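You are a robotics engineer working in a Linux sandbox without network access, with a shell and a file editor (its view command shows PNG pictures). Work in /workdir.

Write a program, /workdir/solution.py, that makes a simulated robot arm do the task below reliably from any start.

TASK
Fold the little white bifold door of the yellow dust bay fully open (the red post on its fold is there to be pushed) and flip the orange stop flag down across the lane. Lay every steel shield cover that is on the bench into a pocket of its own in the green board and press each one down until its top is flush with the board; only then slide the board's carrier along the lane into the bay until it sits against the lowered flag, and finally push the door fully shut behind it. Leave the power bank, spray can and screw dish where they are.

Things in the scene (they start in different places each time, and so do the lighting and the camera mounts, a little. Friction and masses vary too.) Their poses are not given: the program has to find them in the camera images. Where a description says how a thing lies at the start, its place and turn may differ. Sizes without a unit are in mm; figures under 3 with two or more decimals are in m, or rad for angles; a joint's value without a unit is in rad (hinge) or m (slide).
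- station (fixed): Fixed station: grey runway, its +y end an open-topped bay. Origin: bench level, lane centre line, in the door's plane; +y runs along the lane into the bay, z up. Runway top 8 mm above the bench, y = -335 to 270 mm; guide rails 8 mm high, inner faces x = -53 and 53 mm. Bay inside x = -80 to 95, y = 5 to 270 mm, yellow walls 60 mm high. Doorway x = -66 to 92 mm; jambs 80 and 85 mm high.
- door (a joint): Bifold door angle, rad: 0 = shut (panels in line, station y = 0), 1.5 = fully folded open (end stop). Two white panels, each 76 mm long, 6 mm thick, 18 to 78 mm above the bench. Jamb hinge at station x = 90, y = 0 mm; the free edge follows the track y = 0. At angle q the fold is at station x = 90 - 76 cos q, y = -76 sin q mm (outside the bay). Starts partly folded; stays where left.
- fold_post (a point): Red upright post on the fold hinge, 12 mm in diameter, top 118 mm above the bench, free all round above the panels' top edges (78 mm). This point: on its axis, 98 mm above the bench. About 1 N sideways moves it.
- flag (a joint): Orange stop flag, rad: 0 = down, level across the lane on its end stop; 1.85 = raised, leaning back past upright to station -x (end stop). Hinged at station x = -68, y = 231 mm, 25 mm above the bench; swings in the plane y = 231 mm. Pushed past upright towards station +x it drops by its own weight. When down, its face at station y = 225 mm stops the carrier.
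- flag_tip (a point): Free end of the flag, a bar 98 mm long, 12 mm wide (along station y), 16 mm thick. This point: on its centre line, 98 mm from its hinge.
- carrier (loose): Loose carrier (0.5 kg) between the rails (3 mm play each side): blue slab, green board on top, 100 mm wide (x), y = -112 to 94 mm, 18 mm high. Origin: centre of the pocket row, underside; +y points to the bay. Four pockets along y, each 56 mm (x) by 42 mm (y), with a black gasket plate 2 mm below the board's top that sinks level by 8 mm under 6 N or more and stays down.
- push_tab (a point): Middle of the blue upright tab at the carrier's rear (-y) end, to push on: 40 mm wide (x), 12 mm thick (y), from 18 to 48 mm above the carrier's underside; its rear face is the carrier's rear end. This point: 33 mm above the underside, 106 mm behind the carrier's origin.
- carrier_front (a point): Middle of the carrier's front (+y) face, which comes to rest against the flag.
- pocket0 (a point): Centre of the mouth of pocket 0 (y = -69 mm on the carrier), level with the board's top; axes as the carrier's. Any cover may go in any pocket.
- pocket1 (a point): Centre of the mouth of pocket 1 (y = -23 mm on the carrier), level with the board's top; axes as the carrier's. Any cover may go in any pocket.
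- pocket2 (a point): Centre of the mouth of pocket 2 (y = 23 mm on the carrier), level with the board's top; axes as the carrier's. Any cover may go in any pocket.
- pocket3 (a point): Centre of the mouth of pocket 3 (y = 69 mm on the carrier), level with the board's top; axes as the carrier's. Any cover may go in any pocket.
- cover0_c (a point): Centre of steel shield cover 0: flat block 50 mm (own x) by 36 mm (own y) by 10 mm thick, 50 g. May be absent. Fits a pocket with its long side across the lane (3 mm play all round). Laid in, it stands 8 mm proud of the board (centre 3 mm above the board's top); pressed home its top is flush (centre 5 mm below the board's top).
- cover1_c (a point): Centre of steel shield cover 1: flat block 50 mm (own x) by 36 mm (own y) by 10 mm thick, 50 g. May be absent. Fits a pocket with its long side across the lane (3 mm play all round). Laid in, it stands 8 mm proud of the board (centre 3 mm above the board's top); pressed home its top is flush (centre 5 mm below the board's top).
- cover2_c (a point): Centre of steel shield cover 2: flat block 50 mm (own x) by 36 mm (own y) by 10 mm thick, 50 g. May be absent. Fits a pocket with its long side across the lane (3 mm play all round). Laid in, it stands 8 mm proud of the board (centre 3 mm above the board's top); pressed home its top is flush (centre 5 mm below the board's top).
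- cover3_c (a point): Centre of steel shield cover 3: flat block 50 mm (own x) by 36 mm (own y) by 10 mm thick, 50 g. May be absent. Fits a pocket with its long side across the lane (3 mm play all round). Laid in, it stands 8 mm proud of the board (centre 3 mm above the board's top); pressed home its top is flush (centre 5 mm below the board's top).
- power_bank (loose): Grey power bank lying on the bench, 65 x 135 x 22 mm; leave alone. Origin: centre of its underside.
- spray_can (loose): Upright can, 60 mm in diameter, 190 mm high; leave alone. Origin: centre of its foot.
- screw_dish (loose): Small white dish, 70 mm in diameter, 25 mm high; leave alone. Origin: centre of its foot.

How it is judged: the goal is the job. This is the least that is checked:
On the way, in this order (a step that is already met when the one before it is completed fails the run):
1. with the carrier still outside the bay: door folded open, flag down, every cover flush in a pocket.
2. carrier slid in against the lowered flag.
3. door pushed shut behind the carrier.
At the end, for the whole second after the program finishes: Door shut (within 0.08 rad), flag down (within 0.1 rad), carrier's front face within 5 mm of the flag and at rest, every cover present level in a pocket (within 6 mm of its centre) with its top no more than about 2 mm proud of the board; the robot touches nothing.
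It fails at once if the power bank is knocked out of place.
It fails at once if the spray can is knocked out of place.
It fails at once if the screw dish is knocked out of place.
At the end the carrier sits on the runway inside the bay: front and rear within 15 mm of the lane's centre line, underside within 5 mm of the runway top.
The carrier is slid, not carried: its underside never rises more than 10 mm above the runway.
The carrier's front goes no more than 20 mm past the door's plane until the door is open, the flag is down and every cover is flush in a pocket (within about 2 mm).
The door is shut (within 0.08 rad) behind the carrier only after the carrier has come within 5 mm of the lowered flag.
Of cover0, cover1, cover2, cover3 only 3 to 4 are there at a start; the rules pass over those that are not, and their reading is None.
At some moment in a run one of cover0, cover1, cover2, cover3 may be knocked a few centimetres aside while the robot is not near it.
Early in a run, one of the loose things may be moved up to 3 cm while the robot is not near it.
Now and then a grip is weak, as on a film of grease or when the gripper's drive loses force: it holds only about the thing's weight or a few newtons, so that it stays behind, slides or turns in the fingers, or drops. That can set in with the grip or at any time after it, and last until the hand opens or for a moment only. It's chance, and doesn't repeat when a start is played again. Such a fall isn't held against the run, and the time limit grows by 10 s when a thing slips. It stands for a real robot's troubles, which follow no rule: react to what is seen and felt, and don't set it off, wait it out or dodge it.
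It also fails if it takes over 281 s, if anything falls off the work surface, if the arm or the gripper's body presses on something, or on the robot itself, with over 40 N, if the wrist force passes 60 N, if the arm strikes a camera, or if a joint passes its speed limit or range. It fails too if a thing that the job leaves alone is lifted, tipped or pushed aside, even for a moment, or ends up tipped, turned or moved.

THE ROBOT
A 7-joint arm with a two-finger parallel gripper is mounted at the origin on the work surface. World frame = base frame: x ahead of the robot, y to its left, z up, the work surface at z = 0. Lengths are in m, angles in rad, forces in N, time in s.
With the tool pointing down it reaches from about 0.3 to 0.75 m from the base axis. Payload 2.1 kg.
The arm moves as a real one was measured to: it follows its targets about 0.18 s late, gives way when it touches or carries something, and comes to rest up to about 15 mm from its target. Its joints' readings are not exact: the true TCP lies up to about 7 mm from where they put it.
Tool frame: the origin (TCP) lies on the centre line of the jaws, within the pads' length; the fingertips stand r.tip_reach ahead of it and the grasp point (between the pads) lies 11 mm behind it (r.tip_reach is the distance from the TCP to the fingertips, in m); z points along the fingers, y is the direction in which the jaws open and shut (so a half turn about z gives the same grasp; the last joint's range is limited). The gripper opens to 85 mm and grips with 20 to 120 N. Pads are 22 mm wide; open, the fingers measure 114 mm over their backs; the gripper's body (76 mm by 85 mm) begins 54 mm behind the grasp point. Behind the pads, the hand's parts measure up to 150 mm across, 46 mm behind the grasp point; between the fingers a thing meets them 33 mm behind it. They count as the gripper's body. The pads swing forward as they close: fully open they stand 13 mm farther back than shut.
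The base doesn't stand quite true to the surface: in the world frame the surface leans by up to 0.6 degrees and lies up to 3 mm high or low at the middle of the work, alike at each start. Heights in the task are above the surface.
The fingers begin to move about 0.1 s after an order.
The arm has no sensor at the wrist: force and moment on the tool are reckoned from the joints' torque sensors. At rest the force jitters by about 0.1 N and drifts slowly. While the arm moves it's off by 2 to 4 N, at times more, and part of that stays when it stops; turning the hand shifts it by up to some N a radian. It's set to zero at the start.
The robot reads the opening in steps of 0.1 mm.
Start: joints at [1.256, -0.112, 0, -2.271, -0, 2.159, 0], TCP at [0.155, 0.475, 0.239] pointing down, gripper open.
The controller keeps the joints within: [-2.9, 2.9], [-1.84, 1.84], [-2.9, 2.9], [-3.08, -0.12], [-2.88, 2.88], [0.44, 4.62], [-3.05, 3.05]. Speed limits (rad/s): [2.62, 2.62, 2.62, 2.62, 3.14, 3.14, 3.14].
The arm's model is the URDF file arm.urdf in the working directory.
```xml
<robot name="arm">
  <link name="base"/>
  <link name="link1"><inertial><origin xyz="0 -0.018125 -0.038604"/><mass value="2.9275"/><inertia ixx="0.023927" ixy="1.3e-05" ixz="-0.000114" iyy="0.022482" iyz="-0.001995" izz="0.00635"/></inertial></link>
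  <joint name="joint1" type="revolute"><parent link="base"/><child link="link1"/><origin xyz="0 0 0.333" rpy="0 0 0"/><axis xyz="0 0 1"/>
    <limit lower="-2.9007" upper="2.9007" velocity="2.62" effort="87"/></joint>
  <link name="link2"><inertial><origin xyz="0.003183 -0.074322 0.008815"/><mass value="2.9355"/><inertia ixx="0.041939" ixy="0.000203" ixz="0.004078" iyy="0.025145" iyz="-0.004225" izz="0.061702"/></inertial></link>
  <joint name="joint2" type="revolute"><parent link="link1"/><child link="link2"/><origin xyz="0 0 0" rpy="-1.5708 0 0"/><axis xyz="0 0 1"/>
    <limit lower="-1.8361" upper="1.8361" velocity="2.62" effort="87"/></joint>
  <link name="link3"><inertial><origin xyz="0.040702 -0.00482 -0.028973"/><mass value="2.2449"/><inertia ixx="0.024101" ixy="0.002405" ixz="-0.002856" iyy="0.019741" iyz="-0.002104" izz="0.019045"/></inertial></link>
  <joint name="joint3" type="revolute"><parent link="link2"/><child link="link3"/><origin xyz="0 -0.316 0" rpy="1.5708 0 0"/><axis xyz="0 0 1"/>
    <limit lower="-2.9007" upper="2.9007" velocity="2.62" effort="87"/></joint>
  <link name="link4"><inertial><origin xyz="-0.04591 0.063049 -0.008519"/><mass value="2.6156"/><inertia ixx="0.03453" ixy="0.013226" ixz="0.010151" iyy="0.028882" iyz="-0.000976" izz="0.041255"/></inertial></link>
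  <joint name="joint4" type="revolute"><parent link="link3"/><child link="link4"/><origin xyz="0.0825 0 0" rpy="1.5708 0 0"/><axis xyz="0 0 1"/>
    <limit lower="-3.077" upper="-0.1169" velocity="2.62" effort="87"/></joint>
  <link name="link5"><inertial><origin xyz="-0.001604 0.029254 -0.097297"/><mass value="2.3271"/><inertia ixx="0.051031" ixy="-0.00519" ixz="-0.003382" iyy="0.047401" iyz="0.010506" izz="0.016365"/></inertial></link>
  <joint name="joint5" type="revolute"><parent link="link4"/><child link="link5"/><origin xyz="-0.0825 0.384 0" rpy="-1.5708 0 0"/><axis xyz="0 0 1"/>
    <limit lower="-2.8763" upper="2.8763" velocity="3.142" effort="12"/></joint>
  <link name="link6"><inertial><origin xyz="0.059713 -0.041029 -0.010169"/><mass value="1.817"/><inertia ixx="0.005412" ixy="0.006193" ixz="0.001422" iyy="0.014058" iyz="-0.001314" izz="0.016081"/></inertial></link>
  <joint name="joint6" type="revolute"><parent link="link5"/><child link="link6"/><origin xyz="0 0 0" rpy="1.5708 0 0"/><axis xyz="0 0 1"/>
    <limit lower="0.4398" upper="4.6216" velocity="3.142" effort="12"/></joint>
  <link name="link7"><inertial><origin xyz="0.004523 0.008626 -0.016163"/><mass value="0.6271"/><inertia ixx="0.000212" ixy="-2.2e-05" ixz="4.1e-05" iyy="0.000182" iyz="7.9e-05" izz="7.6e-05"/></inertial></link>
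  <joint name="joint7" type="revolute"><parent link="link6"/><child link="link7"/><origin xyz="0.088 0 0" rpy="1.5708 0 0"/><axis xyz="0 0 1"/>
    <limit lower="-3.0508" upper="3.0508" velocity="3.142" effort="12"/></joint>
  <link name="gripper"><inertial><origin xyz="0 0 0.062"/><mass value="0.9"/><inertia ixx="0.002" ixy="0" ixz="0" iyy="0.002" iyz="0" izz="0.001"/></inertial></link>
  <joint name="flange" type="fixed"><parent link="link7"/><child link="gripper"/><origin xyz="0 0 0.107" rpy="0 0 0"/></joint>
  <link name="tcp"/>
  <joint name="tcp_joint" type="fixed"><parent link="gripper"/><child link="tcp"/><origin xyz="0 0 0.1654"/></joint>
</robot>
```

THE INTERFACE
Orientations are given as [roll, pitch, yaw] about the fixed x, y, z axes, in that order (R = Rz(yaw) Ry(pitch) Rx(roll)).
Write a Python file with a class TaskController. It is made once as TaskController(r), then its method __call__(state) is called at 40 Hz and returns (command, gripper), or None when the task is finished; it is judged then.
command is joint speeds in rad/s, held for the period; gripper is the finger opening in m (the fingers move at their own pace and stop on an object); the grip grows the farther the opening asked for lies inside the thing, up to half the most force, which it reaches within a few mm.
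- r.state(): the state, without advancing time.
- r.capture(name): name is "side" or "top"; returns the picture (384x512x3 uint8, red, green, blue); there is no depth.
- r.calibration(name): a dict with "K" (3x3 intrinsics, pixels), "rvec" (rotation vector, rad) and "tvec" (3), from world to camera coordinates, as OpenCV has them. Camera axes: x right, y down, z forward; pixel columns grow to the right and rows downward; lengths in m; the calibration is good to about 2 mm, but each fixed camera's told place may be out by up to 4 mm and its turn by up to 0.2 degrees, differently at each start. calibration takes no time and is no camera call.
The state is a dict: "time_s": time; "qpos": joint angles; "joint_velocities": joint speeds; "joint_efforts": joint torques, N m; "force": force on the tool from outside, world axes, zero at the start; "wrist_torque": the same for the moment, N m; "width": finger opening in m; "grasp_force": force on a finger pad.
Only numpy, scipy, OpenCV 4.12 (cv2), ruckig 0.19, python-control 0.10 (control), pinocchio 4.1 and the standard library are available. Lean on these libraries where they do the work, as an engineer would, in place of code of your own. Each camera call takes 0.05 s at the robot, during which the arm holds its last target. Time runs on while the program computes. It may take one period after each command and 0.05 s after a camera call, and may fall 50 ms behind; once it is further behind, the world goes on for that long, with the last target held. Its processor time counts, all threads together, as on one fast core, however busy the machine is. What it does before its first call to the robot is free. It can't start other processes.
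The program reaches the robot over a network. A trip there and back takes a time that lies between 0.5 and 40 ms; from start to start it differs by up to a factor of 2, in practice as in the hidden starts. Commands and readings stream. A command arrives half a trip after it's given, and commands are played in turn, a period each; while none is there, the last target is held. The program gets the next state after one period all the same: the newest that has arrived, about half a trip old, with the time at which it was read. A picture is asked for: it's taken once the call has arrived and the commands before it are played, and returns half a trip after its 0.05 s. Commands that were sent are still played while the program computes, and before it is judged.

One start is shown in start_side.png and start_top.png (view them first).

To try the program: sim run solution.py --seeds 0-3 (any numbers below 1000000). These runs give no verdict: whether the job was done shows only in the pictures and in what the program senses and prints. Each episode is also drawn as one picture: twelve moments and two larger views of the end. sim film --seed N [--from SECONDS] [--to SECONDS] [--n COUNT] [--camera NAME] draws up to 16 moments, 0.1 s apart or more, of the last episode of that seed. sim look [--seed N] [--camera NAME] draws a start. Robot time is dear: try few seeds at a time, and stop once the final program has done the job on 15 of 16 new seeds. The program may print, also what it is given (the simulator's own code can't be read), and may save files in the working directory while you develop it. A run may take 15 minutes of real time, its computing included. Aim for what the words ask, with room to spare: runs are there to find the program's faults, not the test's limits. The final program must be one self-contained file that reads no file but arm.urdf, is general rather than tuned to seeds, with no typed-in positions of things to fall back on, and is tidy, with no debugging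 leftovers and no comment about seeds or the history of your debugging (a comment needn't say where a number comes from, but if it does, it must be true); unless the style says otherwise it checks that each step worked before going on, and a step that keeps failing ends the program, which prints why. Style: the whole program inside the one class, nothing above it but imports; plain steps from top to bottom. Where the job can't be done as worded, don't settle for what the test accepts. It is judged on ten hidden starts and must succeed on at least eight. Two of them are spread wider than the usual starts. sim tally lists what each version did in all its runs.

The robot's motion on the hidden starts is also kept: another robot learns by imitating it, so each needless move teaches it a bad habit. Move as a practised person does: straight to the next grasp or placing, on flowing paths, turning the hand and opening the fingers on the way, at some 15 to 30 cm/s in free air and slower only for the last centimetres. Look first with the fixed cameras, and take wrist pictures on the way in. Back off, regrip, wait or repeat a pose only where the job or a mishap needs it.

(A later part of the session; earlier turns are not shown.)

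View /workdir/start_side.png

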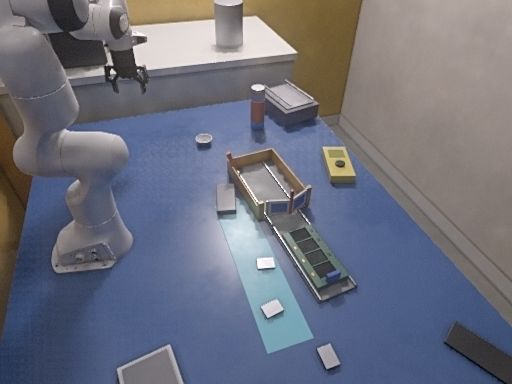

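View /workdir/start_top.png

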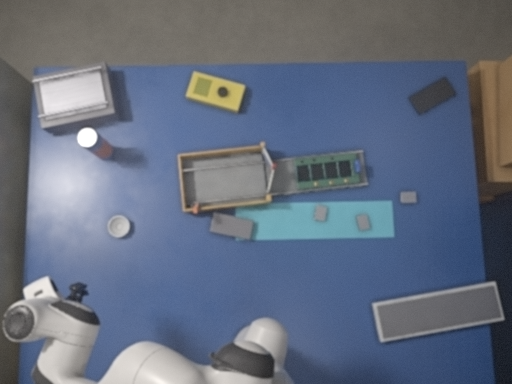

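```bash
cd /workdir && cat -n solution.py | sed -n 1,480p
```

```bash
cd /workdir && cat -n solution.py | sed -n 481,930p
```

```text
     1	from collections import deque
     2	from itertools import product
     3	
     4	import cv2
     5	import numpy as np
     6	import pinocchio as pin
     7	from scipy.optimize import linprog
     8	
     9	
    10	class TaskController:
    11	    """Drops the flag, opens the door, seats the covers, slides the carrier in and shuts the door.
    12	
    13	    The steps are generators that advance one control period per yield; `job` lists them.
    14	    A thing's pose is (x, y, yaw). The hand's pose is (x, y, z, yaw) of its shut fingertips,
    15	    pointing down, with z above the bench; at yaw 0 the jaws open along y.
    16	    """
    17	
    18	    DT = 0.025
    19	
    20	    # The arm's response, fitted to a recorded motion: joint and flange springs and dampers,
    21	    # dry friction, torque offsets, and the periods from a goal to its reading.
    22	    JOINT_K = np.array([40.0, 30, 50, 25, 35, 25, 10])
    23	    JOINT_D = np.array([4.0, 6, 5, 5, 3, 2, 1])
    24	    FLANGE_K = np.array([400.0, 400, 400, 15, 15, 15])
    25	    FLANGE_D = np.array([37.0, 37, 37, 2, 2, 2])
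    26	    FRICTION = np.array([0.87, 1.19, 0.68, 1.3, 0.7, 0.42, 0.55])
    27	    TORQUE_OFFSET = np.array([0.22, 0.32, 0, -0.14, 0, -0.16, 0.17])
    28	    DELAY = 7
    29	
    30	    # The bench's lean against the base, z = SURFACE . (x, y, 1), fitted to fingertip touches.
    31	    SURFACE = np.array([-0.0055, 0.0044, 0.0013])
    32	
    33	    # Boxes round the arm's links: joint, low corner, high corner.
    34	    LINKS = ((3, (-0.07, -0.08, -0.38), (0.15, 0.12, 0.07)),
    35	             (4, (-0.15, -0.06, -0.12), (0.06, 0.14, 0.08)),
    36	             (5, (-0.06, -0.06, -0.28), (0.06, 0.13, 0.06)),
    37	             (6, (-0.05, -0.06, -0.05), (0.13, 0.09, 0.06)),
    38	             (7, (-0.05, -0.05, -0.09), (0.05, 0.05, 0.12)),
    39	             (7, (0.0, -0.04, 0.05), (0.095, 0.04, 0.115)))
    40	
    41	    # Shapes of things in their own frames: x from, x to, y from, y to, top above the bench.
    42	    COVER = (-0.025, 0.025, -0.018, 0.018, 0.010)
    43	    POWER_BANK = (-0.0325, 0.0325, -0.0675, 0.0675, 0.022)
    44	    DISH = (-0.035, 0.035, -0.035, 0.035, 0.025)
    45	    RUNWAY = (-0.060, 0.060, -0.335, 0.0, 0.008)
    46	    BAY = (-0.086, 0.101, 0.0, 0.276, 0.060)
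    47	    JAMB = (-0.086, -0.066, -0.008, 0.008, 0.080)
    48	    OPEN_DOOR = (0.075, 0.108, -0.082, 0.008, 0.118)
    49	    RAILS = ((-0.060, -0.053, -0.335, 0.270, 0.016), (0.053, 0.060, -0.335, 0.270, 0.016))
    50	    BOARD = (-0.050, 0.050, -0.112, 0.094, 0.026)
    51	    TAB = (-0.020, 0.020, -0.112, -0.100, 0.056)
    52	    POCKET_Y = (-0.069, -0.023, 0.023, 0.069)
    53	    BOARD_TOP = 0.026
    54	
    55	    FAST, NEAR, TOUCH = 0.26, 0.14, 0.022   # speeds: in free air, near things, into contact
    56	    PUSH_HEIGHT = 0.092                     # fingertips for post and flag, above panels and jambs
    57	    GRIP_HEIGHT = 0.005                     # fingertips above a held cover's underside
    58	    FINGER = 0.014                          # from the hand's axis to the back of a shut finger
    59	    HOVER = 0.006                           # a held cover above the board while it is lined up
    60	
    61	    def __init__(self, r):
    62	        self.model = pin.buildModelFromUrdf("arm.urdf")
    63	        self.data = self.model.createData()
    64	        self.tcp = self.model.getFrameId("tcp")
    65	        self.flange = self.model.getFrameId("gripper")
    66	        self.r = r
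    67	        self.state = r.state()
    68	        self.offset = np.zeros(3)           # where the joint readings put the cameras' origin
    69	        self.offset_variance = np.eye(2) * 0.004 ** 2
    70	        self.target = self.state["qpos"].copy()
    71	        self.planned = deque([self.target.copy()] * (self.DELAY + 1), self.DELAY + 1)
    72	        self.forces = deque([self.state["force"]] * 12, 12)
    73	        self.slide = np.zeros(7)
    74	        self.trim = -self.TORQUE_OFFSET
    75	        self.goal = self.hand()
    76	        self.opening = 0.085
    77	        self.load = 0.0
    78	        self.in_contact = False
    79	        self.unloaded = None                # force reading just before a contact
    80	        self.cameras = {}
    81	        lean = np.eye(4)
    82	        lean[2, [0, 1, 3]] = self.SURFACE
    83	        for name in ("top", "side"):
    84	            c = r.calibration(name)
    85	            rotation = cv2.Rodrigues(np.asarray(c["rvec"], float))[0]
    86	            self.cameras[name] = np.asarray(c["K"]) @ np.c_[rotation, c["tvec"]] @ lean
    87	        self.covers, self.filled = [], []
    88	        self.cover_count = 3                # at least; raised when a fourth is seen
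    89	        self.bystanders = {}                # shape: pose
    90	        self.free_spot = None
    91	        self.bench_felt = False
    92	        self.board_level = self.BOARD_TOP   # as last felt by the fingertips
    93	        self.steps = self.job()
    94	
    95	    def __call__(self, state):
    96	        self.state = state
    97	        self.forces.append(state["force"])
    98	        try:
    99	            next(self.steps)
   100	            return self.track(), self.opening
   101	        except StopIteration:
   102	            return None
   103	        except RuntimeError as reason:
   104	            print("Stopped:", reason)
   105	            return None
   106	
   107	    # ---------------------------------------------------------------- the job
   108	
   109	    def job(self):
   110	        self.survey()
   111	        yield from self.clear_the_way()
   112	        yield from self.seat_covers()
   113	        yield from self.slide_carrier()
   114	        yield from self.shut_door()
   115	        print("Done.")
   116	
   117	    def survey(self):
   118	        """Finds everything while the arm is still out of the way."""
   119	        self.look()
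   120	        self.find_carrier()
   121	        self.find_station()
   122	        self.find_loose_things()
   123	        self.door, self.flag = self.door_angle(), self.flag_angle()
   124	        if len(self.covers) < 3:
   125	            raise RuntimeError(f"only {len(self.covers)} covers are to be seen")
   126	
   127	    def clear_the_way(self):
   128	        """Tips the flag over in passing, then folds the door open."""
   129	        for _ in range(3):
   130	            legs = self.flag_stroke() if self.flag > 0.4 else []
   131	            if self.door < 1.42:
   132	                yield from self.push_door(legs, 1.5)
   133	            else:
   134	                yield from self.move(*legs)
   135	            yield from self.settle()
   136	            self.look()
   137	            self.door, self.flag = self.door_angle(), self.flag_angle()
   138	            if self.door >= 1.42 and self.flag <= 0.4:
   139	                return
   140	            yield from self.rise(0.14)
   141	        raise RuntimeError(f"door at {self.door:.2f} rad and flag at {self.flag:.2f} rad after three tries")
   142	
   143	    def flag_stroke(self):
   144	        def at(x, z):
   145	            return self.pose(self.station, x, 0.231, z, -np.pi / 2)
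   146	        return [(at(-0.150, 0.145), self.FAST, 0.008), (at(-0.132, self.PUSH_HEIGHT), 0.2),
   147	                (at(-0.052, self.PUSH_HEIGHT), 0.12), (at(-0.040, 0.125), 0.2)]
   148	
   149	    def push_door(self, legs, end):
   150	        """Pushes the post along its arc with the side of the barely parted fingers, up to the door's stop."""
   151	        way = 1 if end > self.door else -1
   152	
   153	        def at(angle, gap, z=self.PUSH_HEIGHT):
   154	            x, y = self.post(angle) - way * (0.017 + gap) * np.array([np.sin(angle), -np.cos(angle)])
   155	            return self.pose(self.station, x, y, z, angle - np.pi / 2)
   156	        legs = legs + [(at(self.door, 0.022, 0.140), self.FAST, 0.008), (at(self.door, 0.018), self.NEAR)]
   157	        legs += [(at(angle, 0.0), 0.09) for angle in np.linspace(self.door, end - way * 0.15, 8)]
   158	        legs += [(at(end, -0.032), 0.03)]
   159	        stop = at(end, 0.0)[:2] - at(end, 1.0)[:2]
   160	        yield from self.move(*legs, feel=(stop, 5.0))
   161	        yield from self.move((at(end, 0.015, self.PUSH_HEIGHT + 0.005), self.NEAR))
   162	
   163	    def seat_covers(self):
   164	        """Seats the covers one by one, looking for the next while the last is being pressed."""
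   165	        self.find_loose_things()
   166	        seated, setbacks = True, 0
   167	        while len(self.filled) < self.cover_count:
   168	            if not seated or not self.covers:
   169	                yield from self.find_missing_covers()
   170	            seated = yield from self.seat_next_cover(setbacks)
   171	            setbacks = 0 if seated else setbacks + 1
   172	            if setbacks > 6:
   173	                raise RuntimeError("a cover keeps failing to go into its pocket")
   174	            if seated and len(self.filled) < 4:
   175	                self.look()
   176	                self.find_loose_things()
   177	
   178	    def seat_next_cover(self, setbacks):
   179	        """Picks, lays and presses a cover; one that a mishap has left awkwardly is dealt with first."""
   180	        pocket, cover, grasp = self.choose_cover()
   181	        self.covers = [other for other in self.covers if other is not cover]
   182	        on_bench = cover[3] < 0.002
   183	        if on_bench:
   184	            self.free_spot = cover
   185	        for k in range(4):
   186	            step = self.pocket(k)[:2] - cover[:2]
   187	            if np.linalg.norm(step) < 0.009 and abs(np.sin(cover[2] - self.carrier[2])) < 0.1 and setbacks < 3:
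   188	                yield from self.drag(cover, step)
   189	                return (yield from self.press_flush(k))
   190	        slope = self.resting_plane(cover)[1:]
   191	        if not on_bench and (np.linalg.norm(slope) > 0.08 or setbacks >= 3):
   192	            yield from self.take_leaning_cover(cover, slope)
   193	            return False
   194	        if on_bench and grasp["room"] < 0.001 + 0.002 * min(setbacks, 2):
   195	            yield from self.drag_clear(cover)
   196	            return False
   197	        return ((yield from self.pick(cover, grasp)) and (yield from self.lay(grasp, pocket))
   198	                and (yield from self.press_flush(pocket)))
   199	
   200	    def find_missing_covers(self):
   201	        """After a mishap: looks from where the hand is and, if a cover is missing, with the arm aside."""
   202	        aside = self.above(self.pose(self.station, -0.10, 0.13), 0.17)
   203	        aside[3] = self.goal[3]
   204	        for legs in ([], [(self.above(self.goal, 0.15), self.FAST), (aside, self.FAST)]):
   205	            yield from self.rise(0.11, *legs)
   206	            yield from self.settle()
   207	            self.look()
   208	            self.find_loose_things()
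   209	            if len(self.covers) + len(self.filled) >= self.cover_count:
   210	                return
   211	        while len(self.covers) + len(self.filled) < self.cover_count:
   212	            self.covers.append(self.find_stray_cover())
   213	
   214	    def drag_clear(self, cover):
   215	        """Draws a hemmed-in cover out under the fingertips, to where there is room to grip it."""
   216	        print("There is no room for the fingers beside the cover.")
   217	        rim = self.outline(self.COVER, 0.008)
   218	        things = [(self.station, self.RUNWAY), (self.station, self.BAY), *self.loose_things()]
   219	
   220	        def room(step):
   221	            return sum(min(self.distance(frame, shape, self.world(cover, rim)[:, :2] + share * step).min()
   222	                           for frame, shape in things) for share in (0.3, 0.6, 1.0))
   223	        steps = [0.04 * np.array([np.cos(a), np.sin(a)]) for a in np.arange(16) * np.pi / 8]
   224	        yield from self.drag(cover, max(steps, key=room))
   225	
   226	    def drag(self, cover, step):
   227	        """Sets the shut fingertips on a cover and slides it by `step`."""
   228	        top = self.grasp(cover, 0.050, 0.0, 0.0)["pose"]
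   229	        yield from self.rise(0.09, (self.above(top, 0.105), self.FAST, 0.0),
   230	                             (self.above(top, cover[3] + 0.024), self.NEAR),
   231	                             (self.above(top, cover[3] - 0.008), self.TOUCH), feel=((0, 0, -1), 3.0))
   232	        yield from self.move((self.goal + [*step, 0, 0], 0.05))
   233	
   234	    def take_leaning_cover(self, cover, slope):
   235	        """Grips a leaning cover by its more level pair of sides and lays it flat on the bench."""
   236	        print("A cover lies askew on the station.")
   237	        across = 0.050 if abs(slope[0]) < abs(slope[1]) else 0.036
   238	        grasp = max((self.grasp(cover, across, 0.012, shift) for shift in (0, -0.006, 0.006)),
   239	                    key=lambda grasp: grasp["room"] - 0.1 * abs(grasp["shift"]))
   240	        if (yield from self.pick(cover, grasp, leaning=True)):
   241	            yield from self.set_down(grasp)
   242	
   243	    def set_down(self, grasp):
   244	        """Puts the held cover back where the last one was taken from the bench."""
   245	        spot = self.grasp(self.free_spot, grasp["across"], 0.006, 0)["pose"]
   246	        height = max(self.travel_height(spot), self.travel_height(self.goal)) + 0.01
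   247	        yield from self.rise(height, (self.above(spot, height), self.FAST), (self.above(spot, 0.03), self.NEAR),
   248	                             (self.above(spot, -0.004), self.TOUCH), feel=((0, 0, -1), 3.5))
   249	        self.opening = grasp["across"] + 0.014
   250	        yield from self.wait(0.3)
   251	
   252	    def choose_cover(self):
   253	        """Next pocket, rear first, and the nearest cover that the fingers have room to take."""
   254	        pocket = min(k for k in range(4 - self.cover_count, 4) if k not in self.filled)
   255	        options = []
   256	        strays = [cover for cover in self.covers if cover[3] > 0.002]
   257	        for cover, across in product(strays or self.covers, (0.050, 0.036)):
   258	            # Across the short side, a finger would come down on the tab behind pocket 0.
   259	            if across == 0.036 and pocket == 0:
   260	                continue
   261	            for margin, shift in product((0.012, 0.009, 0.006), (0, -0.006, 0.006)):
   262	                grasp = self.grasp(cover, across, margin, shift)
   263	                cost = (-grasp["room"] + 0.15 * abs(shift) + 0.002 * (across == 0.036)
   264	                        + 0.004 * np.linalg.norm(cover[:2] - self.goal[:2]) + 0.0005 * grasp["turning"])
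   265	                options.append((cost, cover, grasp))
   266	        return pocket, *min(options, key=lambda option: option[0])[1:]
   267	
   268	    def grasp(self, cover, across, margin, shift):
   269	        """A grasp over the side `across`, opened by `margin` a side, `shift` off the middle."""
   270	        turn = np.pi / 2 if across == 0.050 else 0.0
   271	        yaws = cover[2] + turn + np.pi * np.arange(-3, 4)
   272	        yaws = yaws[np.abs(np.arctan2(cover[1], cover[0]) - yaws) < 2.85]
   273	        turning, yaw = min((abs(a - self.goal[3]) + 1.1 * abs(a - self.carrier[2] - turn), a) for a in yaws)
   274	        pose = self.pose((*cover[:2], yaw), shift, 0, cover[3] + self.GRIP_HEIGHT)
   275	        return {"pose": pose, "across": across, "open": across + 2 * margin, "shift": shift, "turn": turn,
   276	                "turning": turning, "room": min(self.clearance(pose, across + 2 * margin, cover), margin)}
   277	
   278	    def pick(self, cover, grasp, leaning=False):
   279	        """Straddles the cover and grips its upper half. The first time, feels for the bench's height."""
   280	        def at(tips, width):
   281	            return self.above(grasp["pose"], cover[3] + tips - self.tips_drawn_back(width))
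   282	        wide, across = grasp["open"], grasp["across"]
   283	        height = max(self.travel_height(cover), self.travel_height(self.goal))
   284	        legs = [(self.above(grasp["pose"], height), self.FAST, wide), (at(0.024, wide), self.NEAR)]
   285	        if self.bench_felt:
   286	            legs += [(at(0.001 if leaning else self.GRIP_HEIGHT, wide), 0.04)]
   287	        else:
   288	            legs += [(at(0.012, wide), 0.06), (at(-0.014, wide), self.TOUCH)]
   289	        touched = yield from self.rise(height - 0.015, *legs, feel=((0, 0, -1), 4.0))
   290	        tips = self.hand()[2] - at(0, wide)[2]
   291	        if not self.bench_felt and touched and tips < 0.008:
   292	            self.shift_frame((0, 0, tips))
   293	            self.bench_felt = True
   294	        elif not self.bench_felt or touched and tips > 0.007 and not leaning:
   295	            print("The fingers did not get down beside the cover.")
   296	            return False
   297	
   298	        tips = max(tips + 0.001, 0.003) if leaning and touched else self.GRIP_HEIGHT
   299	        if touched:
   300	            yield from self.move((at(tips, wide), 0.05))
   301	
   302	        # The tips swing down as they close, so the hand rises to keep them level.
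   303	        grasp["z"] = self.hand()[2] - cover[3]
   304	        for width in np.arange(wide, across - 0.036, -0.0025):
   305	            self.goal = at(tips, max(width, across))
   306	            self.opening = np.clip(width + 0.013, across - 0.012, wide)
   307	            if self.state["grasp_force"] < 1:
   308	                grasp["z"] = self.hand()[2] - cover[3] + 0.0012    # squeezing draws the cover further out
   309	            yield
   310	        grasp["shift"] = self.local((0, 0, self.goal[3]), self.hand()[:2] - cover[:2])[0]
   311	        if self.holding(grasp) or leaning and self.state["width"] > across - 0.006:
   312	            return True
   313	        print("The fingers missed the cover.")
   314	        self.opening = wide
   315	        yield from self.wait(0.3)
   316	        return False
   317	
   318	    def lay(self, grasp, pocket):
   319	        """Carries the cover over its pocket, lines it up by the side camera and sets it in."""
   320	        on_rim = self.BOARD_TOP + grasp["z"]
   321	        hover = self.pose(self.pocket(pocket), 0, 0, on_rim + self.HOVER, grasp["turn"])
   322	        hover = self.pose(hover[[0, 1, 3]], grasp["shift"], 0, hover[2])
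   323	        height = max(self.travel_height(self.goal), self.travel_height(hover))
   324	        yield from self.rise(height - 0.01, (self.above(hover, height), self.FAST), (hover, 0.11),
   325	                             until=lambda: not self.holding(grasp))
   326	        missed = []
   327	        for _ in range(4):
   328	            yield from self.settle()
   329	            if not self.holding(grasp):
   330	                print("The cover slipped out of the fingers.")
   331	                return False
   332	            self.look("side")
   333	            self.follow_carrier()
   334	            seen = self.find_held_cover(grasp, missed)
   335	            missed.append(seen - self.hand()[:2])
   336	            aim = self.hand() + np.r_[self.pocket(pocket)[:2] - seen, 0, 0]
   337	            aim[3] = self.carrier[2] + grasp["turn"]
   338	            yield from self.move((self.above(aim, on_rim + 0.004), 0.025), (self.above(aim, on_rim - 0.012), 0.016),
   339	                                 feel=((0, 0, -1), 3.0))
   340	            touched = self.hand()
   341	            yield from self.bear_down(10.0)
   342	            # Inside the pocket the gasket gives way until the fingertips meet the board.
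   343	            sunk = touched[2] - self.hand()[2]
   344	            tips = self.hand()[2] + self.tips_drawn_back(grasp["across"]) - self.board_level
   345	            yield from self.ease_off()
   346	            if tips < 0.002 or tips < 0.004 and sunk > 0.002:
   347	                self.opening = grasp["across"] + 0.008
   348	                yield from self.wait(0.1)
   349	                yield from self.move((self.above(self.goal, self.BOARD_TOP + 0.012), 0.1))
   350	                return True
   351	            print("The cover stands on the pocket's rim.")
   352	            yield from self.move((self.above(self.goal, max(on_rim, self.goal[2]) + 0.005), 0.05))
   353	        yield from self.set_down(grasp)
   354	        return False
   355	
   356	    def press_flush(self, pocket):
   357	        """Shuts the fingers above the cover and presses it down to the board's level."""
   358	        self.opening = 0.0
   359	        yield from self.wait(0.2)
   360	        yield from self.move((self.above(self.goal, self.BOARD_TOP - 0.008), self.TOUCH), feel=((0, 0, -1), 3.0))
   361	        touched = self.hand()[2]
   362	        yield from self.bear_down(14.0)
   363	        proud = self.hand()[2] - self.board_level
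   364	        yield from self.ease_off()
   365	        if abs(proud) > 0.0035:
   366	            print(f"The pressing fingers stop {proud * 1000:.0f} mm above the board.")
   367	            return False
   368	        self.filled.append(pocket)
   369	        self.board_level += proud
   370	        return True
   371	
   372	    def slide_carrier(self):
   373	        """Pushes on the tab, along the lane, until the carrier meets the flag."""
   374	        x, y = self.local(self.station, self.pose(self.carrier, 0, -0.112)[:2])
   375	
   376	        def at(y, z=0.038):
   377	            return self.pose(self.station, 0, y, z)
   378	        behind, home = y - self.FINGER, 0.019 - self.FINGER
   379	        legs = [(self.above(self.goal, 0.075), 0.2), (at(behind - 0.024, 0.085), self.FAST),
   380	                (at(behind - 0.018), self.NEAR), (at(behind + 0.005), 0.05),
   381	                (at(home - 0.016), 0.14), (at(home + 0.035), 0.025)]
   382	        stopped = yield from self.move(*legs, feel=(at(1.0)[:2] - at(0.0)[:2], 7.0))
   383	        short = home - self.local(self.station, self.hand()[:2])[1]
   384	        if not stopped or abs(short) > 0.012:
   385	            raise RuntimeError(f"the carrier does not meet the flag ({short * 1000:.0f} mm short)")
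   386	        self.clear_of_tab = at(home - short - 0.014)
   387	
   388	    def shut_door(self):
   389	        legs = [(self.clear_of_tab, self.NEAR), (self.pose(self.station, 0.005, -0.03, 0.140), 0.22)]
   390	        for _ in range(3):
   391	            yield from self.push_door(legs, 0.0)
   392	            yield from self.move((self.pose(self.station, 0.014, -0.06, 0.17, -np.pi / 2), 0.2))
   393	            yield from self.settle()
   394	            self.look()
   395	            self.door, self.flag = self.door_angle(), self.flag_angle()
   396	            if self.door < 0.09:
   397	                return
   398	            legs = []
   399	        raise RuntimeError(f"the door stays {self.door:.2f} rad open")
   400	
   401	    # ---------------------------------------------------------------- geometry
   402	
   403	    @staticmethod
   404	    def pose(frame, x, y, z=0.0, yaw=0.0):
   405	        c, s = np.cos(frame[2]), np.sin(frame[2])
   406	        return np.array([frame[0] + c * x - s * y, frame[1] + s * x + c * y, z, frame[2] + yaw])
   407	
   408	    @staticmethod
   409	    def local(frame, xy):
   410	        c, s = np.cos(frame[2]), np.sin(frame[2])
   411	        return (xy - np.asarray(frame[:2])) @ np.array([[c, -s], [s, c]])
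   412	
   413	    @staticmethod
   414	    def world(frame, points):
   415	        c, s = np.cos(frame[2]), np.sin(frame[2])
   416	        return points[..., :3] @ np.array([[c, s, 0], [-s, c, 0], [0, 0, 1]]) + [frame[0], frame[1], 0]
   417	
   418	    @staticmethod
   419	    def placed(points, poses):
   420	        """A thing's points in the world, for each of many poses."""
   421	        x, y, z = points.T
   422	        c, s = np.cos(poses[:, 2:3]), np.sin(poses[:, 2:3])
   423	        return np.stack([poses[:, :1] + c * x - s * y, poses[:, 1:2] + s * x + c * y, z + 0 * c], -1)
   424	
   425	    @staticmethod
   426	    def above(pose, z):
   427	        return np.array([pose[0], pose[1], z, pose[3]])
   428	
   429	    @staticmethod
   430	    def post(angle):
   431	        return np.array([0.090 - 0.076 * np.cos(angle), -0.076 * np.sin(angle)])
   432	
   433	    @staticmethod
   434	    def tips_drawn_back(width):
   435	        """How far behind their shut place the fingertips stand, as they swing on their links."""
   436	        return 0.0572 - np.sqrt(0.0575 ** 2 - (width / 2 - 0.0055) ** 2)
   437	
   438	    @staticmethod
   439	    def within_reach(points):
   440	        return np.abs(np.linalg.norm(points[:, :2], axis=1) - 0.53) < 0.28
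   441	
   442	    def loose_things(self):
   443	        """Pose and shape of each thing known to lie loose on the bench."""
   444	        return [(c, self.COVER) for c in self.covers] + [(pose, shape) for shape, pose in self.bystanders.items()]
   445	
   446	    def pocket(self, k):
   447	        return self.pose(self.carrier, 0, self.POCKET_Y[k])[[0, 1, 3]]
   448	
   449	    def travel_height(self, place):
   450	        """Above the tab, and near the bay above the jambs too."""
   451	        return 0.105 if self.local(self.station, place[:2])[1] > -0.08 else 0.078
   452	
   453	    def hand_boxes(self, width):
   454	        """Boxes round the gripper: along the pads, along the jaws, up from the shut fingertips."""
   455	        w, z = width / 2, self.tips_drawn_back(width)
   456	        finger = np.array([((-0.011, w, z), (0.011, w + 0.008, z + 0.02)),
   457	                           ((-0.014, w, z + 0.02), (0.014, w + 0.015, z + 0.04)),
   458	                           ((-0.018, w, z + 0.04), (0.018, w + 0.028, z + 0.055)),
   459	                           ((-0.020, w, z + 0.052), (0.020, 0.063 + 0.28 * w, 0.10))])
   460	        body = [((-0.022, -0.043, 0.073), (0.022, 0.043, 0.11)), ((-0.038, -0.038, 0.11), (0.038, 0.038, 0.17))]
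   461	        return np.concatenate([finger, finger * [1, -1, 1], body])
   462	
   463	    def distance(self, frame, shape, xy):
   464	        """Distance of points from a thing's outline, negative inside."""
   465	        p = self.local(frame, xy)
   466	        d = np.maximum([shape[0], shape[2]] - p, p - [shape[1], shape[3]])
   467	        return np.linalg.norm(np.maximum(d, 0), axis=-1) + np.minimum(d.max(-1), 0)
   468	
   469	    def clearance(self, pose, width, cover):
   470	        """Least gap between the open hand at a grasp and the things round it."""
   471	        boxes = self.hand_boxes(width)
   472	        points = np.array([(x, y, low[2]) for low, high in boxes for x in (low[0], 0, high[0])
   473	                           for y in (low[1], high[1])]) + [0, 0, cover[3] - 0.008]
   474	        points = self.world(pose[[0, 1, 3]], points)
   475	        things = [(self.station, shape) for shape in (*self.RAILS, self.BAY, self.JAMB, self.OPEN_DOOR)]
   476	        things += [(self.carrier, self.BOARD), (self.carrier, self.TAB)]
   477	        things += [(c, self.COVER) for c in self.covers if c is not cover]
   478	        gaps = [self.distance(frame, shape, points[points[:, 2] < shape[4], :2]).min(initial=1.0)
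   479	                for frame, shape in things if shape[4] > cover[3] + 0.002]
   480	        gaps += [self.distance(pose, shape, points[points[:, 2] < shape[4], :2]).min(initial=1.0) - 0.006
```

```text
   481	                 for shape, pose in self.bystanders.items()]
   482	        return min(gaps)
   483	
   484	    # ---------------------------------------------------------------- moving
   485	
   486	    def hand(self):
   487	        """The hand's pose by the joint readings."""
   488	        pin.framesForwardKinematics(self.model, self.data, self.state["qpos"])
   489	        tcp = self.data.oMf[self.tcp]
   490	        tips = tcp.act(np.array([0, 0, self.r.tip_reach])) - self.offset
   491	        tips[2] -= self.SURFACE @ [*tips[:2], 1]
   492	        return np.r_[tips, np.arctan2(tcp.rotation[1, 0], tcp.rotation[0, 0])]
   493	
   494	    def shift_frame(self, shift):
   495	        """Corrects the link between joint readings and scene without moving the arm."""
   496	        self.offset += shift
   497	        self.goal = self.goal - np.r_[shift, 0]
   498	
   499	    def holding(self, grasp):
   500	        return abs(self.state["width"] - grasp["across"]) < 0.004
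   501	
   502	    def move(self, *legs, until=None, feel=None):
   503	        """Flows through legs of (pose, speed[, opening ordered as the leg begins]).
   504	
   505	        Returns True if cut short: by `until()`, or on the last leg by `feel`, a direction
   506	        and the rise of the force against it that means contact.
   507	        """
   508	        poses, times = [self.goal], [0.0]
   509	        for pose, speed, *_ in legs:
   510	            change = pose - poses[-1]
   511	            times.append(times[-1] + max(np.linalg.norm(change[:3]) / speed, abs(change[3]) / 1.5, 1e-6))
   512	            poses.append(pose)
   513	        window = np.hanning(17)
   514	        clock = np.arange(-14, times[-1] / self.DT + 16) * self.DT
   515	        path = np.transpose([np.convolve(np.interp(clock, times, column), window / window.sum(), "valid")
   516	                             for column in np.transpose(poses)])
   517	        self.unloaded = None
   518	        for now, self.goal in zip(clock[8:], path):
   519	            for begin, leg in zip(times, legs):
   520	                if len(leg) == 3 and now >= begin:
   521	                    self.opening = leg[2]
   522	            if now > 0.25 and self.unloaded is None:
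   523	                self.in_contact = False
   524	            if until and until():
   525	                return True
   526	            if feel and now >= (times[-2] + 0.2 if len(legs) > 1 else -1):
   527	                against = -np.array(self.forces)[:, :len(feel[0])] @ feel[0]
   528	                if self.unloaded is None:
   529	                    self.unloaded = np.median(against)
   530	                self.in_contact |= against[-1] - self.unloaded > feel[1] / 2
   531	                if against[-1] - self.unloaded > feel[1]:
   532	                    return True
   533	            yield
   534	        return False
   535	
   536	    def rise(self, z, *legs, **guards):
   537	        return (yield from self.move((self.above(self.goal, max(z, self.goal[2])), 0.2), *legs, **guards))
   538	
   539	    def wait(self, seconds):
   540	        for _ in range(round(seconds / self.DT)):
   541	            yield
   542	
   543	    def settle(self):
   544	        """Lets the arm catch up with its goal."""
   545	        yield from self.wait(self.DELAY * self.DT)
   546	        for _ in range(12):
   547	            if np.abs(self.state["joint_velocities"]).max() < 0.02:
   548	                return
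   549	            yield
   550	
   551	    def bear_down(self, force):
   552	        """Leans on what the hand touches until it bears `force` and has stopped giving way."""
   553	        self.in_contact = True
   554	        heights = deque(maxlen=5)
   555	        for _ in range(100):
   556	            heights.append(self.hand()[2])
   557	            borne = np.median(np.array(self.forces)[-3:, 2]) - self.unloaded
   558	            if borne < force:
   559	                self.load = min(self.load + 16 * self.DT, force + 8)
   560	                self.goal = self.goal - [0, 0, 0.012 * self.DT, 0]
   561	            elif len(heights) == 5 and np.ptp(heights) < 0.0002:
   562	                return
   563	            yield
   564	
   565	    def ease_off(self):
   566	        load, low, high = self.load, self.goal[2], self.hand()[2]
   567	        for share in np.cos(np.linspace(0, np.pi / 2, 10)[1:]) ** 2:
   568	            self.load, self.goal = share * load, self.above(self.goal, high + share * (low - high))
   569	            yield
   570	
   571	    def track(self):
   572	        """Joint speeds that take the arm's springs to where they hold the hand on its goal."""
   573	        model, data, aligned = self.model, self.data, pin.LOCAL_WORLD_ALIGNED
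   574	        q = self.planned[-1].copy()
   575	        rotation = pin.rpy.rpyToMatrix(np.pi, 0, self.goal[3])
   576	        position = self.goal[:3] + self.offset + [0, 0, self.r.tip_reach + self.SURFACE @ [*self.goal[:2], 1]]
   577	        free = [0, 1, 3, 4, 5, 6]
   578	        for _ in range(2):
   579	            jacobian = pin.computeFrameJacobian(model, data, q, self.tcp, aligned)
   580	            pin.framesForwardKinematics(model, data, q)
   581	            tcp = data.oMf[self.tcp]
   582	            miss = np.r_[position - tcp.translation, pin.log3(rotation @ tcp.rotation.T)]
   583	            q[free] += np.linalg.solve(jacobian[:, free], miss)
   584	        if np.abs(miss).max() > 0.01 or np.any((q < model.lowerPositionLimit) | (q > model.upperPositionLimit)):
   585	            raise RuntimeError("the next place is out of the arm's reach")
   586	        self.planned.append(q)
   587	        q = self.planned[-3]
   588	        speed = (self.planned[-2] - self.planned[-4]) / (2 * self.DT)
   589	        next_speed = (self.planned[-1] - self.planned[-2]) / self.DT
   590	        acceleration = np.median(np.diff(self.planned, 2, axis=0)[-3:], 0) / self.DT ** 2
   591	
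   592	        flange = pin.computeFrameJacobian(model, data, q, self.flange, aligned)
   593	        stiffness = np.diag(self.JOINT_K) + flange.T * self.FLANGE_K @ flange
   594	        damping = np.diag(self.JOINT_D) + flange.T * self.FLANGE_D @ flange
   595	        error = self.planned[0] - self.state["qpos"]
   596	        correction = 0 * error if self.in_contact else error / (1 + speed @ speed / 0.1)
   597	        self.slide = np.clip(self.slide + np.clip((next_speed + 3 * correction) / 0.015, -0.35, 0.35), -1, 1)
   598	        self.trim = np.clip(self.trim + 1.2 * self.DT * stiffness @ correction, -3, 3)
   599	        torque = (pin.rnea(model, data, q, speed, acceleration) - pin.computeGeneralizedGravity(model, data, q)
   600	                  + damping @ speed + 0.9 * self.FRICTION * self.slide + self.trim - self.load * jacobian[2])
   601	        wanted = q + np.linalg.solve(stiffness, torque) + 0.3 * error
   602	        command = (wanted - self.target) / self.DT
   603	        command /= max(1, np.abs(command / model.velocityLimit).max() / 0.8)
   604	        self.target += command * self.DT
   605	        return command
   606	
   607	    # ---------------------------------------------------------------- seeing
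   608	
   609	    def look(self, *names):
   610	        """Takes pictures and keeps their brightness, which is sharp, and colours, which are blurred."""
   611	        self.views = {}
   612	        for name in names or ("side", "top"):
   613	            r, g, b = cv2.split(self.r.capture(name).astype(np.float32))
   614	            most, least = np.maximum(np.maximum(r, g), b), np.minimum(np.minimum(r, g), b)
   615	            light = 0.3 * r + 0.59 * g + 0.11 * b
   616	            self.views[name] = {"light": light, "shade": np.log(light + 20), "grey": least / (most + 5),
   617	                                "green": g - np.maximum(r, b), "warm": (r + g) / 2 - b,
   618	                                "red": r - g - 0.5 * np.maximum(g - b, 0)}
   619	        self.state = self.r.state()
   620	        hand = self.hand()
   621	        self.blockers = [(self.data.oMi[joint].inverse(), np.array([box])) for joint, *box in self.LINKS]
   622	        self.blockers.append((pin.SE3(pin.rpy.rpyToMatrix(0, 0, hand[3]), hand[:3]).inverse(),
   623	                              self.hand_boxes(self.state["width"] + 0.004)))
   624	
   625	    def eye(self, name):
   626	        return -np.linalg.solve(self.cameras[name][:, :3], self.cameras[name][:, 3])
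   627	
   628	    def pixels(self, name, points):
   629	        p = points @ self.cameras[name][:, :3].T + self.cameras[name][:, 3]
   630	        return (p[..., :2] / p[..., 2:]).astype(np.float32)
   631	
   632	    def sample(self, name, layer, points):
   633	        return cv2.remap(self.views[name][layer], self.pixels(name, points), None, cv2.INTER_CUBIC,
   634	                         borderMode=cv2.BORDER_REPLICATE)
   635	
   636	    def visible(self, name, points, margin=0.008, more=()):
   637	        """Which points lie in the picture with no part of the robot in front of them."""
   638	        pixels = self.pixels(name, points)
   639	        seen = np.all((pixels > 1) & (pixels < np.array(self.views[name]["light"].shape[::-1]) - 2), -1)
   640	        for frame, boxes in [*self.blockers, *more]:
   641	            start = points @ frame.rotation.T + frame.translation
   642	            ray = frame.act(self.eye(name)) - start + 1e-12
   643	            for box in boxes:
   644	                a, b = (box.min(0) - margin - start) / ray, (box.max(0) + margin - start) / ray
   645	                seen &= np.maximum(np.minimum(a, b).max(-1), 0) > np.maximum(a, b).min(-1)
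   646	        return seen
   647	
   648	    @staticmethod
   649	    def outline(shape, step):
   650	        """Points along a rectangle, as rows of x, y, z, inward normal and the number of the side."""
   651	        x0, x1, y0, y1, z = shape
   652	        corners = np.array([(x0, y0), (x1, y0), (x1, y1), (x0, y1), (x0, y0)])
   653	        rows = []
   654	        for side, (a, b) in enumerate(zip(corners, corners[1:])):
   655	            length = np.linalg.norm(b - a)
   656	            dx, dy = (b - a) / length
   657	            rows += [(a[0] + dx * t, a[1] + dy * t, z, -dy, dx, side)
   658	                     for t in np.linspace(0.003, length - 0.003, int(length / step))]
   659	        return np.array(rows)
   660	
   661	    def facing(self, name, frame, edges):
   662	        """Which edge points lie on sides that the camera sees."""
   663	        return np.sum((self.local(frame, self.eye(name)[:2]) - edges[:, :2]) * edges[:, 3:5], 1) < 0
   664	
   665	    def contrast(self, name, layer, edges, poses, reach):
   666	        """For each pose and edge point, the layer just inside less the layer just outside."""
   667	        step = reach * np.c_[edges[:, 3:5], np.zeros(len(edges))]
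   668	        values = self.sample(name, layer, self.placed(np.vstack([edges[:, :3] + step, edges[:, :3] - step]), poses))
   669	        return values[:, :len(edges)] - values[:, len(edges):]
   670	
   671	    @staticmethod
   672	    def best_pose(score, guess, steps, counts):
   673	        """Grid search in the guess's own axes, then finer and finer round the best."""
   674	        c, s = np.cos(guess[2]), np.sin(guess[2])
   675	        axes = np.diag(steps) @ np.array([[c, s, 0], [-s, c, 0], [0, 0, 1]])
   676	        for level in range(5):
   677	            grid = np.array(list(product(*[range(-n, n + 1) for n in counts])))
   678	            poses = guess[:3] + grid @ axes / 2 ** level
   679	            scores = score(poses)
   680	            guess, counts = poses[scores.argmax()], np.minimum(counts, 1)
   681	        return guess, scores.max()
   682	
   683	    @staticmethod
   684	    def bench_grid(z):
   685	        """Points 4 mm apart over the part of the bench within reach."""
   686	        x, y = np.mgrid[0.15:0.85:0.004, -0.7:0.5:0.004]
   687	        return np.stack([x, y, z + 0 * x], -1)
   688	
   689	    def find_carrier(self):
   690	        """Finds the carrier by its pockets, and shifts both cameras half way to agree on it."""
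   691	        x, y = np.mgrid[-11:12, -25:26] * 0.004
   692	        board = np.float32((np.abs(x) > 0.028) | (np.abs(y[..., None] - self.POCKET_Y).min(-1) > 0.021))
   693	        matches = []
   694	        centre = np.array([0.5, -0.1, 0])
   695	        for yaw in np.arange(-0.7, 0.71, 0.05):
   696	            grid = self.world((*centre[:2], yaw), self.bench_grid(self.BOARD_TOP) - centre)
   697	            match = sum(cv2.matchTemplate(self.sample("top", layer, grid), board, cv2.TM_CCOEFF_NORMED)
   698	                        for layer in ("light", "green"))
   699	            _, best, _, (column, row) = cv2.minMaxLoc(match)
   700	            matches.append((best, *grid[row + 11, column + 25, :2], yaw))
   701	        best, *guess = max(matches)
   702	        if best < 0.9:
   703	            raise RuntimeError("the green board is not to be seen")
   704	        rims = np.vstack([self.outline((-0.028, 0.028, y - 0.021, y + 0.021, self.BOARD_TOP), 0.004)
   705	                          for y in self.POCKET_Y])
   706	        fits = {name: self.best_pose(lambda p: -self.contrast(name, "light", rims, p, 0.0015).mean(1),
   707	                                     np.array(guess), (0.002, 0.002, 0.025), (n, n, 2))[0]
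   708	                for name, n in (("top", 2), ("side", 9))}
   709	        self.carrier = (fits["top"] + fits["side"]) / 2
   710	        for name, fit in fits.items():
   711	            self.cameras[name][:, 3] += self.cameras[name][:, :2] @ (fit - self.carrier)[:2]
   712	
   713	        # The board's strongest marks in the side view, to follow the carrier by.
   714	        marks = np.array([(x, y, self.BOARD_TOP, *normal) for x in np.arange(-0.045, 0.046, 0.0025)
   715	                          for y in np.arange(-0.115, 0.093, 0.0025) for normal in ((1, 0), (0, 1))])
   716	        strength = self.contrast("side", "shade", marks, self.carrier[None], 0.002)[0]
   717	        strongest = np.argsort(-np.abs(strength))[:1200]
   718	        self.marks = np.c_[marks, strength][strongest]
   719	        gaskets = self.world(self.carrier, np.array([[(0, y, self.BOARD_TOP) for y in self.POCKET_Y]]))
   720	        self.gasket_shade = self.sample("top", "shade", gaskets).max()
   721	
   722	    def find_station(self):
   723	        """Finds the station along the carrier's line, by its outline against the blue bench."""
   724	        guess = self.pose(self.carrier, 0, 0.19)[[0, 1, 3]]
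   725	        bay, runway = self.outline(self.BAY, 0.012), self.outline((*self.RUNWAY[:4], self.RAILS[0][4]), 0.012)
   726	        edges = {name: np.vstack([bay[bay[:, 5] != 0], runway[runway[:, 5] != 2]]) for name in self.views}
   727	        for name in self.views:
   728	            edges[name][self.facing(name, guess, edges[name]), 2] = 0
   729	        self.station, _ = self.best_pose(
   730	            lambda p: sum(self.contrast(name, "warm", edges[name], p, 0.004).mean(1) for name in self.views),
   731	            guess, (0.004, 0.005, 0.02), (2, 16, 2))
   732	
   733	    def follow_carrier(self):
   734	        marks = self.marks[self.visible("side", self.world(self.carrier, self.marks))]
   735	        for k in self.filled:
   736	            marks = marks[(np.abs(marks[:, 0]) > 0.033) | (np.abs(marks[:, 1] - self.POCKET_Y[k]) > 0.027)]
   737	        if len(marks) < 40:
   738	            return
   739	
   740	        def likeness(poses):
   741	            now = self.contrast("side", "shade", marks, poses, 0.002)
   742	            return now @ marks[:, 5] / np.linalg.norm(now, axis=1) / np.linalg.norm(marks[:, 5])
   743	        before = likeness(self.carrier[None])[0]
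   744	        counts = (1, 1, 1) if before > 0.7 else (2, 14, 1)
   745	        pose, after = self.best_pose(likeness, self.carrier, (0.0025, 0.0025, 0.02), counts)
   746	        if after > max(0.6, before + 0.07):
   747	            self.carrier = pose
   748	
   749	    def door_angle(self):
   750	        angles = np.arange(-0.1, 1.6, 0.01)
   751	        posts = np.array([[(*self.post(a), z) for z in np.linspace(0.025, 0.115, 12)] for a in angles])
   752	        return angles[self.reddest(self.world(self.station, posts))]
   753	
   754	    def flag_angle(self):
   755	        angles = np.arange(-0.1, 1.95, 0.05)
   756	        bars = np.array([[(-0.068 + d * np.cos(a), 0.231, 0.025 + d * np.sin(a))
   757	                          for d in np.linspace(0.04, 0.095, 8)] for a in angles])
   758	        return angles[self.reddest(self.world(self.station, bars))]
   759	
   760	    def reddest(self, lines):
   761	        total = count = 0
   762	        for name in self.views:
   763	            seen = self.visible(name, lines, 0.002)
   764	            total += np.sum(self.sample(name, "red", lines) * seen, 1)
   765	            count += seen.sum(1)
   766	        return np.argmax(total / (count + 1))
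   767	
   768	    def fit_block(self, edges, guess, steps, counts):
   769	        """Fits a grey thing's outline. Scores its faintest side, less any unevenness of its top."""
   770	        sides = edges[:, 5:] == np.arange(4)
   771	        sides = sides / sides.sum(0)
   772	        names = [name for name in self.views if self.visible(name, self.world(guess, edges)).all()]
   773	        if not names:
   774	            return guess, 0.0
   775	
   776	        def strength(poses):
   777	            shown = np.mean([self.contrast(name, "grey", edges, poses, 0.006)
   778	                             + 0.5 * np.abs(self.contrast(name, "shade", edges, poses, 0.003))
   779	                             for name in names], 0) @ sides
   780	            # A side that lies against the grey runway need not show.
   781	            gap = self.distance(self.station, self.RUNWAY, self.placed(sides.T @ edges[:, :3], poses)[..., :2])
   782	            return np.where(np.abs(gap - 0.004) < 0.008, np.maximum(shown, 0.25), shown)
   783	        pose, _ = self.best_pose(lambda p: np.sort(strength(p)) @ [1, 0.1, 0.1, 0.1], guess, steps, counts)
   784	        top = self.world(pose, np.array([edges[:, :3] * [k, k, 1] for k in (0.3, 0.6)]))
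   785	        return pose, strength(pose[None]).min() - np.mean([self.sample(name, "shade", top).std() for name in names])
   786	
   787	    def grey_spots(self, size, count):
   788	        """Places on the bench, off the station, that are greyer than their surroundings."""
   789	        grid = self.bench_grid(0.01)
   790	        station = np.minimum(*(self.distance(self.station, shape, grid[..., :2]) for shape in (self.RUNWAY, self.BAY)))
   791	        spots = []
   792	        for name in self.views:
   793	            grey = self.sample(name, "grey", grid)
   794	            grey[station < 0.004] = np.median(grey)
   795	            blob = cv2.GaussianBlur(grey, (0, 0), size / 0.016) - cv2.GaussianBlur(grey, (0, 0), size / 0.006)
   796	            peaks = (blob == cv2.dilate(blob, np.ones((7, 7)))) & (blob > 0.015) & (station > 0.008)
   797	            places, strength = grid[peaks], blob[peaks]
   798	            good = self.visible(name, places) & self.within_reach(places)
   799	            spots += zip(strength[good], places[good, :2])
   800	        chosen = []
   801	        for _, place in sorted(spots, key=lambda spot: -spot[0]):
   802	            if all(np.linalg.norm(place - other[:2]) > size / 2 for other in chosen):
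   803	                chosen.append(np.r_[place, 0])
   804	        return chosen[:count]
   805	
   806	    def find_loose_things(self):
   807	        self.follow_carrier()
   808	        self.find_bystanders()
   809	        self.find_covers()
   810	
   811	    def find_bystanders(self):
   812	        """Finds the power bank and the dish: they are grey too, and the fingers must keep off them."""
   813	        rim = np.array([(0.034 * np.cos(a), 0.034 * np.sin(a), 0.025, -np.cos(a), -np.sin(a), k // 6)
   814	                        for k, a in enumerate(np.arange(24) * np.pi / 12)])
   815	        for shape, edges, size, steps, counts in (
   816	                (self.POWER_BANK, self.outline(self.POWER_BANK, 0.014), 0.09, (0.009, 0.009, 0.2), (4, 4, 8)),
   817	                (self.DISH, rim, 0.07, (0.005, 0.005, 0), (7, 7, 0))):
   818	            guesses = [self.bystanders[shape]] if shape in self.bystanders else self.grey_spots(size, 6)
   819	            pose, score = max((self.fit_block(edges, guess, steps, counts) for guess in guesses),
   820	                              key=lambda fit: fit[1], default=(None, 0))
   821	            if score > (0.04 if shape == self.POWER_BANK else 0.17):
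   822	                self.bystanders[shape] = pose
   823	
   824	    def find_covers(self):
   825	        """Finds the covers on the bench, as (x, y, yaw, height of the underside); keeps those now hidden."""
   826	        edges = self.outline(self.COVER, 0.006)
   827	        found = []
   828	        for guess in self.grey_spots(0.04, 10):
   829	            if all(self.distance(pose, shape, guess[:2]) > 0.005 for shape, pose in self.bystanders.items()):
   830	                pose, score = self.fit_block(edges, guess, (0.004, 0.004, 0.26), (3, 3, 6))
   831	                if score > 0.08 and self.distance(self.station, self.RUNWAY, self.world(pose, edges)[:, :2]).min() > -0.004:
   832	                    found.append((score, np.r_[pose, 0]))
   833	        for cover in self.covers:
   834	            if not any(self.visible(name, self.world(cover, edges), 0.015).all() for name in self.views):
   835	                found.append((0, cover))
   836	        self.covers = []
   837	        for score, cover in sorted(found, key=lambda fit: -fit[0]):
   838	            known = len(self.filled) + len(self.covers)
   839	            apart = all(np.linalg.norm(cover[:2] - other[:2]) > 0.033 for other in self.covers)
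   840	            if apart and known < (4 if score > 0.135 else self.cover_count):
   841	                self.covers.append(cover)
   842	        self.cover_count = max(self.cover_count, len(self.filled) + len(self.covers))
   843	
   844	    def find_stray_cover(self):
   845	        """Searches the top view for a cover that lies on the station or hard against something."""
   846	        edges = self.outline(self.COVER, 0.007)
   847	        sides = edges[:, 5:] == np.arange(4)
   848	        sides = sides / sides.sum(0)
   849	        inside = np.array(list(product(np.linspace(-0.019, 0.019, 5), np.linspace(-0.012, 0.012, 4), [0.010])))
   850	
   851	        def score(poses, base):
   852	            raised = edges + [0, 0, base, 0, 0, 0]
   853	            strength = (np.abs(self.contrast("top", "shade", raised, poses, 0.003))
   854	                        + np.maximum(self.contrast("top", "grey", raised, poses, 0.005), 0)) @ sides
   855	            top = self.sample("top", "shade", self.placed(inside + [0, 0, base], poses))
   856	            total = np.sort(strength) @ [0.6, 0.4, 0.2, 0.1] - 2 * top.std(1)
   857	            for k in self.filled:
   858	                total -= ((np.linalg.norm(poses[:, :2] - self.pocket(k)[:2], axis=1) < 0.014)
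   859	                          & (np.abs(np.sin(poses[:, 2] - self.carrier[2])) < 0.7))
   860	            return total
   861	        grid = self.bench_grid(0.025)
   862	        places = grid[(self.sample("top", "grey", grid) > 0.8)
   863	                      & (self.sample("top", "shade", grid) > self.gasket_shade + 0.25)]
   864	        places = places[self.visible("top", places, 0.02) & self.within_reach(places), :2]
   865	        places = places[self.local(self.station, places)[:, 1] < self.BAY[3] / 2]
   866	        for frame, shape in [(self.station, self.BAY), *self.loose_things()]:
   867	            places = places[self.distance(frame, shape, places) > 0.008]
   868	        poses = [np.c_[places, np.full(len(places), yaw)] for yaw in np.arange(16) * np.pi / 16]
   869	        scores = np.concatenate([score(p, 0.015) for p in poses])
   870	        fits = []
   871	        for guess in np.vstack(poses)[np.argsort(-scores)[:8]]:
   872	            base = self.resting_plane(guess)[0]
   873	            fits.append(self.best_pose(lambda p: score(p, base), guess, (0.002, 0.002, 0.08), (2, 2, 2)))
   874	        pose, best = max(fits, key=lambda fit: fit[1])
   875	        if best < 0.05:
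   876	            raise RuntimeError("a cover is nowhere to be seen")
   877	        # On the board it may lie partly in a pocket, a little lower.
   878	        return np.r_[pose, min(self.resting_plane(pose)[0], self.board_level - 0.001)]
   879	
   880	    def resting_plane(self, pose):
   881	        """Height and slopes of a cover's underside: the lowest plane that clears what is under it."""
   882	        own = np.array([(x, y, 0) for x in np.linspace(-0.024, 0.024, 13) for y in np.linspace(-0.017, 0.017, 10)])
   883	        xy = self.world(pose, own)[:, :2]
   884	        things = [(self.station, shape) for shape in (self.RUNWAY, *self.RAILS)] + [(self.carrier, self.BOARD)]
   885	        ground = np.max([shape[4] * (self.distance(frame, shape, xy) < 0) for frame, shape in things], 0)
   886	        return linprog([1, 0, 0], -np.c_[np.ones(len(own)), own[:, :2]], -ground, bounds=(None, None)).x
   887	
   888	    def find_held_cover(self, grasp, missed):
   889	        """Where the side camera sees the held cover, ruling out the `missed` places in the hand."""
   890	        hand = self.hand()
   891	        guess = self.pose(hand[[0, 1, 3]], -grasp["shift"], 0, 0, -grasp["turn"])[[0, 1, 3]]
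   892	        top = self.outline(self.COVER, 0.002) + [0, 0, hand[2] - grasp["z"], 0, 0, 0]
   893	        edges = np.vstack([top, top[self.facing("side", guess, top)] - [0, 0, 0.010, 0, 0, 0]])
   894	        tab = (pin.SE3(pin.rpy.rpyToMatrix(0, 0, self.carrier[2]), np.r_[self.carrier[:2], 0]).inverse(),
   895	               np.array([[(*self.TAB[0:3:2], 0), (*self.TAB[1:4:2], self.TAB[4])]]))
   896	        edges = edges[self.visible("side", self.world(guess, edges), 0.0, [tab])]
   897	
   898	        # An error in the hand's place shows in the cover's: the jaws centre it, but along
   899	        # the pads the cover keeps the error with which it was picked up.
   900	        pads_then, pads_now = (np.array([np.cos(yaw), np.sin(yaw)]) for yaw in (grasp["pose"][3], hand[3]))
   901	        shows = np.eye(2) - np.outer(pads_now, pads_then)
   902	        noise = np.eye(2) * 0.0013 ** 2 + np.outer(pads_now, pads_now) * 0.002 ** 2
   903	        weight = np.linalg.inv(shows @ self.offset_variance @ shows.T + noise)
   904	
   905	        def score(poses):
   906	            contrast = self.contrast("side", "light", edges, poses, 0.0025)
   907	            strength = np.maximum(contrast, -0.5 * contrast * (edges[:, 2] == top[0, 2])).mean(1)
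   908	            off = poses[:, :2] - guess[:2]
   909	            strength *= 1 - 0.03 * np.minimum(np.sum(off @ weight * off, 1), 12)
   910	            for place in missed:
   911	                strength *= np.linalg.norm(poses[:, :2] - hand[:2] - place, axis=1) > 0.002
   912	            return strength
   913	        pose, best = self.best_pose(score, guess, (0.0015, 0.0015, 0.0), (14, 14, 0))
   914	        off = (pose - guess)[:2]
   915	        if not missed and off @ weight @ off < 12:
   916	            gain = self.offset_variance @ shows.T @ weight
   917	            self.offset_variance += np.eye(2) * 0.001 ** 2 - gain @ shows @ self.offset_variance
   918	            self.shift_frame(np.r_[-gain @ off, 0])
   919	        return pose[:2]
```

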